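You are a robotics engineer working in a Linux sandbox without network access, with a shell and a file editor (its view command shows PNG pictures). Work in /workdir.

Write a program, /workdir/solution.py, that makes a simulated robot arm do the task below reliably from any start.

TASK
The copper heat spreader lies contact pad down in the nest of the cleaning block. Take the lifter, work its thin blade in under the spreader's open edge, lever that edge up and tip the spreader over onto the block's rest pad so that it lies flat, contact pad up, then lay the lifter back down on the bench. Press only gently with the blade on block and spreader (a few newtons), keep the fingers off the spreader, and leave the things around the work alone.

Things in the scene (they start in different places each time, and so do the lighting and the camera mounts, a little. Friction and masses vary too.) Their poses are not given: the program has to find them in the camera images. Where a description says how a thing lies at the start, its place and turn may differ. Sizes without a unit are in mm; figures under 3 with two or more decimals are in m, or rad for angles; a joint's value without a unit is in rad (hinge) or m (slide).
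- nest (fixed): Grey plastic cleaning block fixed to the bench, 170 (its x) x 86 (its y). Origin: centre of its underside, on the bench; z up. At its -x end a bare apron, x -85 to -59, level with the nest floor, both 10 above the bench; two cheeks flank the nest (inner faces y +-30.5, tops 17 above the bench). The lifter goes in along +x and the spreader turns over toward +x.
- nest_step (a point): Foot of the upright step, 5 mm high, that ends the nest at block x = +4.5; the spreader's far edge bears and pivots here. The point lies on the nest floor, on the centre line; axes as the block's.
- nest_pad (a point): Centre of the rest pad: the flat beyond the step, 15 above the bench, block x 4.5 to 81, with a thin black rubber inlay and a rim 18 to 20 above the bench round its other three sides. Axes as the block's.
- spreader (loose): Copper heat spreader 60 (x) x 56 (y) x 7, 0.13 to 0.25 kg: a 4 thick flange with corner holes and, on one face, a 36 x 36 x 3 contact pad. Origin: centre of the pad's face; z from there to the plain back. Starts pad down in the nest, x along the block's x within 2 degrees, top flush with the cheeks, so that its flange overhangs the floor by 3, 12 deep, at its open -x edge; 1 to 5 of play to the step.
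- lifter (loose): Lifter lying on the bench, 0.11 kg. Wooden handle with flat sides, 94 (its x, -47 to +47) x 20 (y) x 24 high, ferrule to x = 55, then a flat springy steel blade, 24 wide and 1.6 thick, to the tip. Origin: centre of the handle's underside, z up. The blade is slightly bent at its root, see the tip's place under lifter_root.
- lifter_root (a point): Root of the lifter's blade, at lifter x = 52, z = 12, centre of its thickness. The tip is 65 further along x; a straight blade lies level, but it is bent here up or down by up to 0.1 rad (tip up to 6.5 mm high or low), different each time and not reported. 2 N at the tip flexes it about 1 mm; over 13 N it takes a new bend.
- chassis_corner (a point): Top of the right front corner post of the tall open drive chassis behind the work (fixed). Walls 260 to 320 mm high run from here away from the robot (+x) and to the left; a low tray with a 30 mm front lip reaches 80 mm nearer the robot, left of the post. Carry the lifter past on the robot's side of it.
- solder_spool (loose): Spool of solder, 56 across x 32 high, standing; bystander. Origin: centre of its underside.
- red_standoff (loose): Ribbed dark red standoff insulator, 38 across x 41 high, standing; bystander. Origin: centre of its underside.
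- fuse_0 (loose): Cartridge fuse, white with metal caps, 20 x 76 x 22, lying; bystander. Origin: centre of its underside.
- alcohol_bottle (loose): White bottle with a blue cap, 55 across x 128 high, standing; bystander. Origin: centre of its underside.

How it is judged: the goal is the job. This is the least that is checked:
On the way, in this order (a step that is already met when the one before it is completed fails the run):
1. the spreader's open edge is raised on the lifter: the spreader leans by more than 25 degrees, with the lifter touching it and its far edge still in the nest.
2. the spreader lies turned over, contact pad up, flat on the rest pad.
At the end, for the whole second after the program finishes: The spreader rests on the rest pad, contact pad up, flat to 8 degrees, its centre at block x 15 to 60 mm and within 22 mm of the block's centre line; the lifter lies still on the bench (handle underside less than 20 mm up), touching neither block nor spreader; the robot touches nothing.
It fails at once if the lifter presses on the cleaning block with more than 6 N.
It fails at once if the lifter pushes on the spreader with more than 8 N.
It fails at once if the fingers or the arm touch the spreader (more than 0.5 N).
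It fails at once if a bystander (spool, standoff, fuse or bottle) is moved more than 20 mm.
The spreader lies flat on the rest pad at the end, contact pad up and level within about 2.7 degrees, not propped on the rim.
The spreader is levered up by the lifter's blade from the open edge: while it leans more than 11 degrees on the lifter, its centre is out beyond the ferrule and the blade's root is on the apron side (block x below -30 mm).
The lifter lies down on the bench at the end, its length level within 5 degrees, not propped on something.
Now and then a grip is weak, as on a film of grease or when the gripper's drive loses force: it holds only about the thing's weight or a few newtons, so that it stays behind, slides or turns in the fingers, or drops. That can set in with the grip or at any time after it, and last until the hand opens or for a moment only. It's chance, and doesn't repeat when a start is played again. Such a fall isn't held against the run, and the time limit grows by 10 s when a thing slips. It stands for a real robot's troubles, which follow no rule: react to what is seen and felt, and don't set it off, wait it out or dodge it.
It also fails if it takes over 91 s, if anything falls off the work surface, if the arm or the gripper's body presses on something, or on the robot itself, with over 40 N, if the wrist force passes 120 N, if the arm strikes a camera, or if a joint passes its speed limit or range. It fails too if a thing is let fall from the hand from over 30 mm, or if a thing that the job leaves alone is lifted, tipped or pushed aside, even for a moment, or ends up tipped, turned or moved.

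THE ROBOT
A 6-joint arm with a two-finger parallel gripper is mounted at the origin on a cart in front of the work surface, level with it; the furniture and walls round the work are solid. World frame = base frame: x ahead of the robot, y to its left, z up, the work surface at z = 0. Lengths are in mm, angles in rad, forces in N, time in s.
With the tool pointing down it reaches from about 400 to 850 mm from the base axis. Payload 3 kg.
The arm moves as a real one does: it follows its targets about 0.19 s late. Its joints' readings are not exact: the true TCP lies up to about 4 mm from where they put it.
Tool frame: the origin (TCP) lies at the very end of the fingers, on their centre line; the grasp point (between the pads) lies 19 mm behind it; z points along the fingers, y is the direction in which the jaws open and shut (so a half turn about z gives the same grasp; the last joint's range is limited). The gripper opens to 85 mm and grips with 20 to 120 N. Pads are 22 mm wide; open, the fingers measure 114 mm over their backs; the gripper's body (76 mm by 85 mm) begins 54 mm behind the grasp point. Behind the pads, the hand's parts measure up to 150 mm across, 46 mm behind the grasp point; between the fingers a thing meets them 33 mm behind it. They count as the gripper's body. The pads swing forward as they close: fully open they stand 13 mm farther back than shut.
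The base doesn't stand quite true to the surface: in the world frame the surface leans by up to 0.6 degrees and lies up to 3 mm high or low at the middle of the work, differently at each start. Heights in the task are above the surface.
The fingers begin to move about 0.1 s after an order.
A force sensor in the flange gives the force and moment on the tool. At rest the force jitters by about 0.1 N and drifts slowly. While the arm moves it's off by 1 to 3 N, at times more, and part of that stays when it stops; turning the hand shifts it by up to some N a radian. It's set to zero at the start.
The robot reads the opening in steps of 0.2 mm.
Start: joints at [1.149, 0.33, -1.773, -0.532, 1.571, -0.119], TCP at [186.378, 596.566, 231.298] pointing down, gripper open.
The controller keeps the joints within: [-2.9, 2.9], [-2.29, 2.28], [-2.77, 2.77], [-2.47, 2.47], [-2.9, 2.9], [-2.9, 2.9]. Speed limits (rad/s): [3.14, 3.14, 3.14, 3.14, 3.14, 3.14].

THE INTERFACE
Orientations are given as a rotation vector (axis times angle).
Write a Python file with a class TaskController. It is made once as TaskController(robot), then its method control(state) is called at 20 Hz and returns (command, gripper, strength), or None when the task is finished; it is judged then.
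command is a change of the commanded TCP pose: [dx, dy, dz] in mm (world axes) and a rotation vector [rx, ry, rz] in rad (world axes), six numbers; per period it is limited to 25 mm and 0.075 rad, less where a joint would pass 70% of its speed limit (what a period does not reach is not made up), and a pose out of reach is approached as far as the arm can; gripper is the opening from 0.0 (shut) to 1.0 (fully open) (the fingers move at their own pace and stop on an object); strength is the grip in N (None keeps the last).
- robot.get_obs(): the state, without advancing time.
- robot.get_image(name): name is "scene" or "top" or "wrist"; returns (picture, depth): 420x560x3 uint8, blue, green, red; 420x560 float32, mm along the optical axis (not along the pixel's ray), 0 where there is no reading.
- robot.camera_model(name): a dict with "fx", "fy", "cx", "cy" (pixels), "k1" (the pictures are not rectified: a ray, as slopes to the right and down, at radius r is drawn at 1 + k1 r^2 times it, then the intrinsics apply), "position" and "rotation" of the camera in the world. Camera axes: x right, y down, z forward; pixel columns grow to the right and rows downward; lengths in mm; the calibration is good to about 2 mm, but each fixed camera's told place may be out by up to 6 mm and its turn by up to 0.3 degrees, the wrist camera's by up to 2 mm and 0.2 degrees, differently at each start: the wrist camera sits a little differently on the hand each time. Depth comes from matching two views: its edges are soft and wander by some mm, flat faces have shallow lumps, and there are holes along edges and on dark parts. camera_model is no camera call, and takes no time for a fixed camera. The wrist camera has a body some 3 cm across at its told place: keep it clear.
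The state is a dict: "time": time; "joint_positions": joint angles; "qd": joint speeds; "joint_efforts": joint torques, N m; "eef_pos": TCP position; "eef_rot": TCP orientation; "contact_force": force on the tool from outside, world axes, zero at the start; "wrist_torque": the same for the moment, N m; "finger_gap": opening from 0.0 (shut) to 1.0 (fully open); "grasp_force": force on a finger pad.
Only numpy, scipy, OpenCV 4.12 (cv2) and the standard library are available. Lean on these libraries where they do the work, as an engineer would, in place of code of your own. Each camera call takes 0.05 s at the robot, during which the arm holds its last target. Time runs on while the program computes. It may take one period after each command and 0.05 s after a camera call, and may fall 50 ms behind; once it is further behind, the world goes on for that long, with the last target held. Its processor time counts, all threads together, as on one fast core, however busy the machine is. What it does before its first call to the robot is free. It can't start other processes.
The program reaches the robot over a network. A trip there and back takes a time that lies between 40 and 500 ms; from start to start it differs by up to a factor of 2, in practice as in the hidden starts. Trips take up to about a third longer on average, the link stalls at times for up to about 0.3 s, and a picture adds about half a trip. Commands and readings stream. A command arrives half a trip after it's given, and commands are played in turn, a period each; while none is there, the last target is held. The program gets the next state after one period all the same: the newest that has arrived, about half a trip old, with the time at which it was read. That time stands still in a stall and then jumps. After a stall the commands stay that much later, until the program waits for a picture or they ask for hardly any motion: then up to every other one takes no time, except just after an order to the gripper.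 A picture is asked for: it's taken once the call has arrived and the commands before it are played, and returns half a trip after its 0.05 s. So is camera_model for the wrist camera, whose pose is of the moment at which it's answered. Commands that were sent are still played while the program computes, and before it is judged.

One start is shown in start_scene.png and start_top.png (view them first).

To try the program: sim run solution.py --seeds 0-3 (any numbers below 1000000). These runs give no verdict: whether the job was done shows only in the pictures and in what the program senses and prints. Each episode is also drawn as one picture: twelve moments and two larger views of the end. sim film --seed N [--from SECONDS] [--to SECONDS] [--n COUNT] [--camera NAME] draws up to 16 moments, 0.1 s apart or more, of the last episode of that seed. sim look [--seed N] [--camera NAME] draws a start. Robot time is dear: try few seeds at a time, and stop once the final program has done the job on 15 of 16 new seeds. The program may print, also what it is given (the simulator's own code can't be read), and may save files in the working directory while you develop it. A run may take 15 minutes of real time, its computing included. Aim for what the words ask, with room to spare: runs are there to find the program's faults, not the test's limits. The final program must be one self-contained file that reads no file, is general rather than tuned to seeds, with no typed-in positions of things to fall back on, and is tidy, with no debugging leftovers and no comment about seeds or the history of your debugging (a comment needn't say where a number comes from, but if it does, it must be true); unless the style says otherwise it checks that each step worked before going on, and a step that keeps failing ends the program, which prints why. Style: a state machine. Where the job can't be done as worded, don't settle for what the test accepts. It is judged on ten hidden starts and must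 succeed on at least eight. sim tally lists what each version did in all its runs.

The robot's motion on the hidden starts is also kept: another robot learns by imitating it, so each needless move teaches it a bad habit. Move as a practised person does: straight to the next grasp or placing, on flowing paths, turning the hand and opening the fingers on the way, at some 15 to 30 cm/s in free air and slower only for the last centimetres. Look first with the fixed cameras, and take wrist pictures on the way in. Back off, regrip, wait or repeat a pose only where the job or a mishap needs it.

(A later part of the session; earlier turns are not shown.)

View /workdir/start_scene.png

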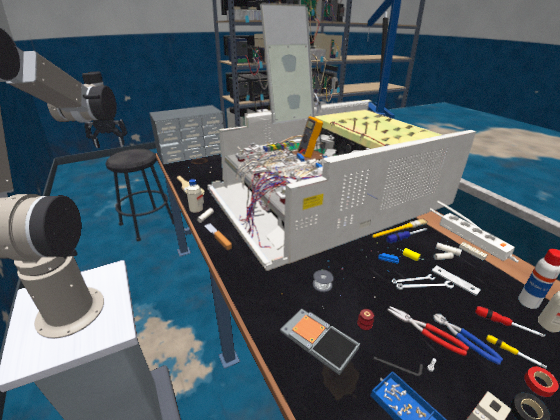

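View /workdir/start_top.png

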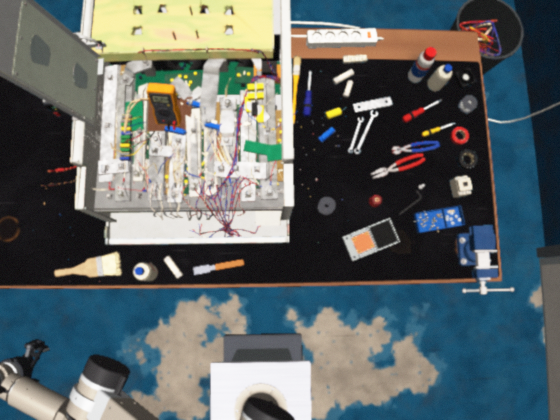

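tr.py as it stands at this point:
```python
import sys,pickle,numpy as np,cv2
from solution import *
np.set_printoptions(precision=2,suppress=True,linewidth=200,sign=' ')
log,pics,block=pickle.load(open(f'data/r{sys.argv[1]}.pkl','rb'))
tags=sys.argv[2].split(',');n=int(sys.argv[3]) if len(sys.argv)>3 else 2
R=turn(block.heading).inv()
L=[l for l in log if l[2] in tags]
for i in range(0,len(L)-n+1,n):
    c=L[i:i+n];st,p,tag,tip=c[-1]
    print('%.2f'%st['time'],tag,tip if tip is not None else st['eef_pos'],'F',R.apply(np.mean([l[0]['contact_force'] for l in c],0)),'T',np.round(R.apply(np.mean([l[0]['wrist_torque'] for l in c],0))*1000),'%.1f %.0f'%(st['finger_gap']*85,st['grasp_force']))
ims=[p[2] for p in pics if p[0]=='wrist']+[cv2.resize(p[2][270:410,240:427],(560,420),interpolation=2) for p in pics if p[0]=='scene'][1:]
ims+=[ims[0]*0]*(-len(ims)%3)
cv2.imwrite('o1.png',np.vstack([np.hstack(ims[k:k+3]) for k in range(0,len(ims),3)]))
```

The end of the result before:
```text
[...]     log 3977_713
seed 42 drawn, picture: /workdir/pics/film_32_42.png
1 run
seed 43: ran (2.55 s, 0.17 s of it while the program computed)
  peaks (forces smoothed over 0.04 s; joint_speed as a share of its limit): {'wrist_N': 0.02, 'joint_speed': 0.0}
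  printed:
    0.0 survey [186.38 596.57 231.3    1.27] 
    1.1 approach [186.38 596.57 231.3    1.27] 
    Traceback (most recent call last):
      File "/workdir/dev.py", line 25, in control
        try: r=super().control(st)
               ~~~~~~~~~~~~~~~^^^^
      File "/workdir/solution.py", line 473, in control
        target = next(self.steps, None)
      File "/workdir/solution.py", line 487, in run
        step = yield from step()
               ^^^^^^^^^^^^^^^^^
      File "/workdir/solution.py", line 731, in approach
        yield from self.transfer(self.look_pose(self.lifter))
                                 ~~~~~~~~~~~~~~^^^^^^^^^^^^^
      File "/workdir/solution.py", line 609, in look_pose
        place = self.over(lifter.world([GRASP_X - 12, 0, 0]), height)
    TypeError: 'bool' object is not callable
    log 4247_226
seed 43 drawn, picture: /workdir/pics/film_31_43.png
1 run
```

```bash
cd /workdir; sed -i 's/s\.over/s.inj_done/g; s/;over=False/;inj_done=False/' inj.tpl inj?.py
i=40; for k in A B C D; do sim run inj$k.py --seeds $i > inj$k.txt & i=$((i+1)); done; wait; cat inj?.txt | cut -c1-200
```

```text
seed 40: ran (31.57 s, 0.41 s of it while the program computed)
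  peaks (forces smoothed over 0.04 s; joint_speed as a share of its limit): {'wrist_N': 9.0, 'joint_speed': 0.42}
  printed:
    0.0 survey [186.38 596.57 231.3    1.27] 
    1.0 approach [186.38 596.57 231.3    1.27] 
    4.4 look_at_lifter [435.95 -36.55  80.79   2.01] 
    5.0 grasp [435.95 -36.55  80.79   2.01] hold [-28.  -0.  -5.] slide [ 0. -0.] shift [9.72 3.42] lifter [452.51 -47.56   4.29] 2.02
    6.7 carry [440.33 -22.3    9.04   2.02] 
    8.5 search [457.16 -60.12  80.63   0.56] 
    The lifter is lost; looking for it.
    10.3 approach [440.04 -69.36 154.28   0.56] 
    12.1 look_at_lifter [445.77 -30.76  88.87   2.01] 
    12.6 grasp [445.77 -30.76  88.87   2.01] hold [-28.  -0.  -5.] slide [ 0. -0.] shift [9.72 3.42] lifter [451.95 -45.03   3.92] 2.02
    14.4 carry [439.81 -19.76   8.69   2.02] 
    18.1 aim [ 480.68 -142.27   69.59   -1.65] 
    18.9 insert [ 480.68 -142.27   69.59   -1.65] stance [ 0. 23.] hold [-29.56   1.45  -4.31] 0.012 bend 0.016 block [ 471.81 -281.55    4.63] moved [ 1.96 -0.35 -1.89] 0.0 [-29.79   2.8   17.33]
    21.8 lever [ 481.21 -142.4    43.06   -1.65] 
    25.9 lay_down [ 475.58 -214.67   90.42   -1.65] [23.52  1.86 20.3 ]
    27.9 release [467.58 -58.67   9.37  -1.65] 
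    29.3 look_at_lifter [468.51 -46.7   88.6   -1.65] 
    29.9 finish [468.51 -46.7   88.6   -1.65] 
    Done: the spreader lies turned over on the rest pad and the lifter on the bench.
    log 4089_570
seed 40 drawn, picture: /workdir/pics/film_36_40.png
1 run
seed 41: ran (25.7 s, 0.67 s of it while the program computed)
  peaks (forces smoothed over 0.04 s; joint_speed as a share of its limit): {'wrist_N': 9.38, 'joint_speed': 0.42}
  printed:
    0.0 survey [186.38 596.57 231.3    1.27] 
    0.9 approach [186.38 596.57 231.3    1.27] 
    4.1 look_at_lifter [481.42  37.61  82.77   1.23] 
    4.8 grasp [481.42  37.61  82.77   1.23] hold [-28.  -0.  -5.] slide [-6.  0.] shift [10.13 -1.73] lifter [486.24  20.83   5.43] 1.24
    6.5 carry [495.42  47.35  10.08   1.24] 
    9.1 search [524.63 -96.16  79.68  -1.04] 
    The lifter is lost; looking for it.
    11.2 approach [444.12 -33.06 155.54  -1.04] 
    12.8 look_at_lifter [417.88 -28.94  90.12   0.28] 
    13.4 grasp [417.88 -28.94  90.12   0.28] hold [-28.  -0.  -5.] slide [-0. -0.] shift [10.13 -1.73] lifter [403.72 -32.27   0.84] 0.26
    The handle is not held firmly; opening to grasp again.
    16.5 look_at_lifter [419.   -28.15  89.77   0.26] 
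    17.0 grasp [419.   -28.15  89.77   0.26] hold [-28.  -0.  -5.] slide [-0. -0.] shift [10.13 -1.73] lifter [404.08 -33.13   1.67] 0.23
    The handle is not held firmly; opening to grasp again.
    20.1 look_at_lifter [419.49 -29.52  90.05   0.23] 
    20.6 grasp [419.49 -29.52  90.05   0.23] hold [-28.  -0.  -5.] slide [-0. -0.] shift [10.13 -1.73] lifter [404.47 -34.92   1.52] 0.23
    The handle is not held firmly; opening to grasp again.
    23.6 look_at_lifter [419.91 -31.35  90.16   0.23] 
    24.2 grasp [419.91 -31.35  90.16   0.23] hold [-28.  -0.  -5.] slide [-0. -0.] shift [10.13 -1.73] lifter [405.35 -36.13   1.75] 0.20
    Stopped: the step 'grasp' was needed too often
    log 4013_333
seed 41 drawn, picture: /workdir/pics/film_34_41.png
1 run
seed 42: ran (37.96 s, 0.61 s of it while the program computed)
  peaks (forces smoothed over 0.04 s; joint_speed as a share of its limit): {'wrist_N': 15.31, 'joint_speed': 0.62}
  printed:
    0.0 survey [186.38 596.57 231.3    1.27] 
    0.9 approach [186.38 596.57 231.3    1.27] 
    3.9 look_at_lifter [481.86  61.02  88.66  -0.6 ] 
    4.5 grasp [481.86  61.02  88.66  -0.6 ] hold [-28.  -0.  -5.] slide [-42.   0.] shift [2.7  0.16] lifter [471.35  70.2    5.53] -0.61
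    6.2 carry [494.27  54.19  10.73  -0.61] 
    9.1 aim [ 482.93 -284.52   69.84   -1.31] 
    9.7 renew_grip [ 482.93 -284.52   69.84   -1.31] 
    The grip has faded; putting the lifter down to grasp it again.
    10.2 lay_down [ 482.93 -284.52   69.84   -1.31] [-29.82   1.04  17.  ]
    11.6 release [ 486.93 -200.52    9.82   -1.31] 
    13.1 look_at_lifter [ 483.85 -188.92   88.76   -1.31] 
    13.6 grasp [ 483.85 -188.92   88.76   -1.31] hold [-28.  -0.  -5.] slide [-1.56  5.79] shift [2.7  0.16] lifter [ 480.   -172.49    5.06] -1.31
    15.3 carry [ 487.29 -199.5    10.2    -1.31] 
    16.7 aim [ 482.93 -284.52   69.84   -1.31] 
    17.4 renew_grip [ 482.93 -284.52   69.84   -1.31] 
    The grip has faded; putting the lifter down to grasp it again.
    17.9 lay_down [ 482.93 -284.52   69.84   -1.31] [-29.82   1.04  17.  ]
    19.3 release [ 486.93 -200.52   11.13   -1.31] 
    20.7 look_at_lifter [ 483.85 -188.92   88.92   -1.31] 
    21.3 grasp [ 483.85 -188.92   88.92   -1.31] hold [-28.  -0.  -5.] slide [-1.56  5.79] shift [2.7  0.16] lifter [ 481.16 -171.62    5.13] -1.31
    22.9 carry [ 488.42 -198.64   10.27   -1.31] 
    24.4 aim [ 482.93 -284.52   69.84   -1.31] 
    25.1 renew_grip [ 482.93 -284.52   69.84   -1.31] 
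    The grip has faded; putting the lifter down to grasp it again.
    25.5 lay_down [ 482.93 -284.52   69.84   -1.31] [-29.82   1.04  17.  ]
    26.9 release [ 486.93 -200.52    8.77   -1.31] 
    28.4 look_at_lifter [ 483.85 -188.92   89.01   -1.31] 
    28.9 grasp [ 483.85 -188.92   89.01   -1.31] hold [-28.  -0.  -5.] slide [-0.  0.] shift [2.7  0.16] lifter [ 482.61 -172.2     5.22] -1.31
    30.6 carry [ 489.87 -199.22   10.37   -1.31] 
    31.9 aim [ 482.93 -284.52   69.84   -1.31] 
    32.6 renew_grip [ 482.93 -284.52   69.84   -1.31] 
    The grip has faded; putting the lifter down to grasp it again.
    33.0 lay_down [ 482.93 -284.52   69.84   -1.31] [-29.82   1.04  17.  ]
    34.5 release [ 486.93 -200.52    7.21   -1.31] 
    35.9 look_at_lifter [ 483.85 -188.92   89.09   -1.31] 
    36.5 grasp [ 483.85 -188.92   89.09   -1.31] hold [-28.  -0.  -5.] slide [-1.56  5.79] shift [2.7  0.16] lifter [ 484.85 -173.2     5.23] -1.31
    Stopped: the step 'grasp' was needed too often
    log 3977_713
seed 42 drawn, picture: /workdir/pics/film_37_42.png
1 run
seed 43: ran (40.1 s, 0.4 s of it while the program computed)
  peaks (forces smoothed over 0.04 s; joint_speed as a share of its limit): {'wrist_N': 14.23, 'joint_speed': 0.63}
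  printed:
    0.0 survey [186.38 596.57 231.3    1.27] 
    1.1 approach [186.38 596.57 231.3    1.27] 
    4.2 look_at_lifter [494.66  36.37  89.9    1.39] 
    4.8 grasp [494.66  36.37  89.9    1.39] hold [-28.  -0.  -5.] slide [-0. -0.] shift [ 5.78 -2.1 ] lifter [497.56  18.53   5.55] 1.38
    6.6 carry [500.84  46.43  10.44   1.38] 
    9.6 aim [ 461.09 -235.02   71.05   -1.23] 
    10.2 insert [ 461.09 -235.02   71.05   -1.23] stance [ 0. 23.] hold [-27.31   0.06  -5.4 ] 0.007 bend -0.081 block [ 505.9  -374.19    6.04] moved [-1.46 -7.73 -1.94] -0.0 [-27.49  -0.37  17.  ]
    13.1 lever [ 459.89 -243.54   48.61   -1.23] 
    The lifter has slipped in the fingers.
    The spreader has not turned over.
    17.0 back_out [ 483.2  -309.82   95.95   -1.23] 
    19.3 set_down [ 454.79 -229.03  128.95   -1.23] 
    22.5 release [ 482.79 -145.03   10.97   -1.23] 
    23.9 look_at_lifter [ 478.81 -133.7    89.77   -1.23] 
    24.5 grasp [ 478.81 -133.7    89.77   -1.23] hold [-28.  -0.  -5.] slide [-0.  0.] shift [ 5.78 -2.1 ] lifter [ 472.1  -119.53    6.74] -1.23
    26.2 carry [ 481.32 -145.9    12.13   -1.23] 
    27.6 aim [ 459.67 -242.74   69.11   -1.23] 
    28.3 insert [ 459.67 -242.74   69.11   -1.23] stance [ 0. 23.] hold [-26.77   0.12  -6.29] 0.007 bend -0.083 block [ 505.77 -374.03    5.89] moved [-0.13  0.17 -0.15] -0.0 [-25.42  -0.58  17.64]
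    31.2 lever [ 460.45 -245.5    49.65   -1.23] 
    34.7 lay_down [ 483.   -309.62   96.9    -1.23] [25.44 -1.52 20.47]
    36.5 release [ 511.   -189.62   12.72   -0.93] 
    38.0 look_at_lifter [ 503.85 -179.98   90.11   -0.93] 
    38.5 finish [ 503.85 -179.98   90.11   -0.93] 
    Done: the spreader lies turned over on the rest pad and the lifter on the bench.
    log 4247_226
seed 43 drawn, picture: /workdir/pics/film_35_43.png
1 run
```

```bash
cd /workdir; python3 tr.py 3977_713 carry,aim,renew_grip 2 | sed -n '1,75p' | awk '{print $1,$2,$(NF-1),$NF}' | tr '\n' ';'; cp o1.png o2.png; python3 tr.py 4247_226 lever,back_out,set_down 4; python3 tr.py 4013_333 grasp 4 | tail -12
```

View /workdir/o1.png

```text
6.22 carry 17.9 88;6.32 carry 17.9 88;6.42 carry 17.9 88;6.52 carry 17.9 88;6.62 carry 17.9 88;6.72 carry 17.9 88;6.81 carry 17.9 88;6.92 carry 17.9 88;7.03 carry 17.9 88;7.12 carry 17.9 88;7.22 carry 17.9 88;7.32 carry 17.9 88;7.42 carry 17.9 88;7.53 carry 17.9 88;7.62 carry 19.8 88;7.71 carry 19.8 88;7.71 carry 19.8 88;7.92 carry 19.8 88;8.02 carry 19.8 88;8.11 carry 19.8 88;8.22 carry 19.8 88;8.32 carry 19.8 88;8.42 carry 19.8 88;8.53 carry 19.8 88;8.62 carry 19.8 88;8.68 carry 19.8 88;8.82 carry 19.8 88;8.91 carry 19.8 88;9.00 carry 19.8 88;9.12 aim 19.8 88;9.21 aim 19.8 88;9.32 aim 19.8 88;9.42 renew_grip 19.8 88;9.86 renew_grip 19.8 88;15.32 carry 17.9 88;15.42 carry 17.9 88;15.53 carry 17.9 88;15.62 carry 17.9 88;15.72 carry 17.9 88;15.82 carry 17.9 88;15.93 carry 17.9 88;16.02 carry 17.9 88;16.12 carry 17.9 88;16.23 carry 17.9 88;16.32 carry 17.9 88;16.43 carry 19.0 88;16.53 carry 19.0 88;16.62 carry 19.0 88;16.71 aim 19.0 88;16.82 aim 19.0 88;16.93 aim 19.0 88;17.02 aim 19.0 88;17.48 renew_grip 19.0 88;22.93 carry 17.9 88;22.98 carry 17.9 88;22.98 carry 17.9 88;23.24 carry 19.0 88;23.34 carry 19.0 88;23.45 carry 19.0 88;23.54 carry 19.0 88;23.65 carry 19.0 88;23.74 carry 19.0 88;23.85 carry 19.0 88;23.93 carry 19.0 88;24.04 carry 19.0 88;24.15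 carry 19.0 88;24.25 carry 19.0 88;24.34 carry 19.0 88;24.44 aim 19.0 88;24.53 aim 19.0 88;24.64 aim 19.0 88;24.73 renew_grip 19.0 88;25.16 renew_grip 19.0 88;30.63 carry 18.1 88;30.74 carry 18.1 88;13.28 lever [-56.15 -11.99  10.49] F [ 0.67 -2.24 -2.19] T [  77. -349.   26.] 17.7 88
13.48 lever [-54.55 -12.    10.59] F [ 0.39 -1.85 -1.79] T [  69. -368.   20.] 17.7 88
13.68 lever [-52.98 -12.01  10.78] F [ 0.28 -1.91 -1.87] T [  72. -317.   27.] 17.7 88
13.88 lever [-51.38 -12.    11.07] F [ 0.28 -1.42 -1.87] T [  61. -323.   11.] 17.7 88
14.08 lever [-49.88 -12.    11.6 ] F [ 0.33 -1.66 -2.3 ] T [  65. -339.   20.] 17.7 88
14.28 lever [-48.82 -12.1   12.32] F [-0.18 -2.15 -2.44] T [  89. -359.   28.] 17.7 88
14.47 lever [-49.23 -12.72  12.19] F [ 0.34 -2.43 -2.5 ] T [ 105. -395.   29.] 19.8 88
14.68 lever [-47.88 -12.39  19.78] F [ 0.14 -2.04 -2.28] T [  74. -353.   21.] 19.8 88
14.88 lever [-45.01 -12.16  29.01] F [ 0.61 -2.06 -2.41] T [  88. -337.   24.] 19.8 88
15.08 lever [-41.31 -12.04  36.96] F [ 0.55 -2.74 -2.17] T [  88. -348.   30.] 19.8 88
15.28 lever [-36.63 -12.    43.61] F [ 0.64 -2.01 -2.1 ] T [  79. -335.   23.] 19.8 88
15.47 lever [-30.93 -11.99  49.29] F [ 0.67 -2.09 -1.99] T [  79. -309.   36.] 19.8 88
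15.68 lever [-23.09 -11.65  56.22] F [ 0.47 -2.3  -2.58] T [  72. -318.   37.] 19.8 88
15.87 lever [-15.36 -11.42  60.79] F [ 0.56 -2.85 -2.21] T [  89. -306.   30.] 19.8 88
16.08 lever [ -7.24 -11.82  60.76] F [ 0.87 -2.22 -1.88] T [  68. -407.   24.] 19.8 88
16.28 lever [  0.82 -11.94  60.52] F [ 0.65 -2.31 -1.63] T [  76. -409.   23.] 19.8 88
16.37 lever [  4.25 -11.96  60.2 ] F [ 1.87 -2.78 -1.14] T [  82. -378.   14.] 19.8 88
17.46 back_out [ 16.14 -11.97  58.  ] F [ 1.4  -2.07  0.37] T [  82. -195.   12.] 19.8 88
17.67 back_out [ 16.14 -11.97  57.99] F [ 1.15 -1.75  0.81] T [  96. -142.   12.] 19.8 88
17.84 back_out [ 12.94 -13.53  55.69] F [ 1.63 -1.68  0.37] T [ 113. -230.    4.] 19.8 88
18.06 back_out [  1.26 -15.7   56.8 ] F [ 2.43 -2.52 -2.07] T [  82. -376.   21.] 19.8 88
18.24 back_out [-12.27 -13.53  58.44] F [ 2.18 -2.83 -1.32] T [  92. -360.   26.] 19.8 88
18.46 back_out [-28.01 -12.35  59.43] F [ 2.   -2.36 -1.24] T [  80. -350.   24.] 19.8 88
18.67 back_out [-42.75 -12.04  60.05] F [ 2.16 -2.21 -1.42] T [  88. -358.   18.] 19.8 88
18.84 back_out [-55.02 -11.99  60.51] F [ 1.98 -2.57 -1.58] T [  87. -357.   26.] 19.8 88
19.07 back_out [-65.8  -11.25  65.44] F [ 1.43 -2.43 -2.29] T [  76. -358.   23.] 19.8 88
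19.26 set_down [-73.69 -13.24  70.43] F [ 1.65 -1.83 -2.35] T [  86. -380.   21.] 19.8 88
19.82 set_down [-72.12 -12.22  87.37] F [ 1.14 -1.74 -2.16] T [  53. -393.   17.] 19.8 88
20.02 set_down [-72.05 -11.89  88.1 ] F [ 1.46 -1.83 -2.32] T [  57. -403.   23.] 19.8 88
20.22 set_down [-75.53  -5.39  93.98] F [ 2.6  -2.87 -1.63] T [  75. -410.   40.] 19.8 88
20.43 set_down [-91.65  11.5   98.7 ] F [ 3.1  -3.56 -0.82] T [  55. -303.   42.] 19.8 88
20.61 set_down [-112.34   31.64  106.95] F [ 2.43 -1.98 -2.01] T [  95. -124.   46.] 19.8 88
20.82 set_down [-129.35   43.6   110.81] F [ 1.45 -2.71 -1.56] T [ 91.  62.  64.] 19.8 88
21.02 set_down [-133.28   44.58  109.87] F [ 2.61 -1.8  -0.83] T [ 76.  77.  60.] 19.8 88
21.14 set_down [-134.12   43.63  105.15] F [ 3.16 -2.61 -0.16] T [ 74.  73.  69.] 19.8 88
21.43 set_down [-134.74   42.48   87.23] F [ 2.39 -2.63 -0.57] T [ 74.  45.  68.] 19.8 88
21.62 set_down [-134.73   42.34   81.83] F [ 1.6  -2.62 -0.5 ] T [ 85.  50.  68.] 19.8 88
21.82 set_down [-134.73   42.29   71.26] F [ 2.43 -2.07 -0.54] T [ 63.  74.  57.] 19.8 88
22.01 set_down [-134.75   42.24   58.12] F [ 2.44 -2.24 -1.06] T [ 68.  62.  71.] 19.8 88
22.22 set_down [-134.78   42.2    43.58] F [ 2.37 -2.38 -0.38] T [ 73.  60.  64.] 19.8 88
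22.43 set_down [-135.55   41.41   28.95] F [ 2.04 -2.43  0.2 ] T [ 76.  36.  65.] 19.8 88
31.32 lever [-55.36 -10.07  10.54] F [ 0.75 -2.38 -1.58] T [  79. -398.   26.] 17.7 88
31.53 lever [-53.81 -10.08  10.63] F [ 0.97 -2.34 -1.78] T [  99. -338.   30.] 17.7 88
31.70 lever [-52.5  -10.1   10.87] F [ 0.56 -2.47 -1.81] T [ 102. -274.   33.] 17.7 88
31.93 lever [-50.78 -10.1   11.62] F [ 0.61 -2.29 -2.52] T [  86. -293.   30.] 17.7 88
32.12 lever [-50.22 -10.31  12.03] F [ 1.39 -2.48 -2.87] T [  99. -291.   31.] 17.7 88
32.30 lever [-50.9  -10.98  12.19] F [ 1.41 -2.35 -2.75] T [  94. -354.   20.] 17.7 88
32.52 lever [-48.82 -10.32  21.77] F [ 0.71 -2.43 -2.8 ] T [  87. -317.   24.] 17.7 88
32.73 lever [-45.77 -10.19  30.95] F [ 0.43 -2.21 -2.75] T [  85. -293.   29.] 17.7 88
32.92 lever [-42.   -10.1   38.32] F [ 0.29 -2.41 -2.63] T [  70. -269.   27.] 17.7 88
33.12 lever [-37.1  -10.07  44.78] F [ 0.15 -2.36 -2.75] T [  77. -269.   25.] 17.7 88
33.28 lever [-32.02 -10.06  49.62] F [ 0.48 -2.26 -2.21] T [  85. -282.   29.] 17.7 88
33.52 lever [-23.06  -9.66  57.39] F [ 0.63 -2.49 -2.43] T [  91. -317.   26.] 17.7 88
33.73 lever [-14.89  -9.61  60.97] F [ 0.8  -2.26 -1.43] T [  73. -332.   32.] 17.7 88
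33.91 lever [-7.97 -9.92 60.81] F [ 0.32 -1.94 -1.8 ] T [  71. -390.   31.] 17.7 88
34.12 lever [  0.82 -10.03  60.42] F [ 0.77 -2.66 -2.4 ] T [  82. -392.   30.] 17.7 88
21.29 grasp [423.56 -30.42  81.83] F [-0.24  0.51  1.12] T [ 5.  9. -8.] 36.0 0
21.51 grasp [428.32 -30.77  52.76] F [ 0.3   0.79  0.73] T [  1. -14.  -7.] 36.0 0
21.69 grasp [426.87 -30.02  27.79] F [ 0.12  0.18 -0.  ] T [ -8. -14.  -1.] 36.0 0
21.88 grasp [427.03 -29.96  13.64] F [ 0.39  0.08 -0.01] T [-16.   3.   1.] 36.0 0
22.08 grasp [429.68 -29.67   8.3 ] F [ 0.55  0.41 -0.35] T [ -2. -33.  -4.] 36.0 0
22.31 grasp [431.06 -29.57   7.53] F [-0.08 -0.7   4.43] T [-233.   79.    4.] 22.2 69
22.49 grasp [431.37 -29.65   7.77] F [ 0.02 -1.77  5.1 ] T [-409.  111.   -4.] 21.7 88
22.71 grasp [431.17 -29.6    7.43] F [ 0.46 -0.84  2.67] T [-218.   35.   -0.] 35.4 0
22.90 grasp [430.98 -29.55   7.14] F [ 0.85 -0.24 -0.17] T [-35. -42.  -3.] 36.0 0
23.11 grasp [432.15 -29.56   8.31] F [ 0.31  0.07 -0.27] T [-21. -22.  13.] 36.0 0
23.30 grasp [435.01 -30.28  21.17] F [ 0.17 -0.44 -0.5 ] T [-25. -11.   7.] 36.0 0
23.51 grasp [433.19 -29.82  50.51] F [ 0.51  0.55 -1.05] T [ -2. -32.  -8.] 36.0 0
```

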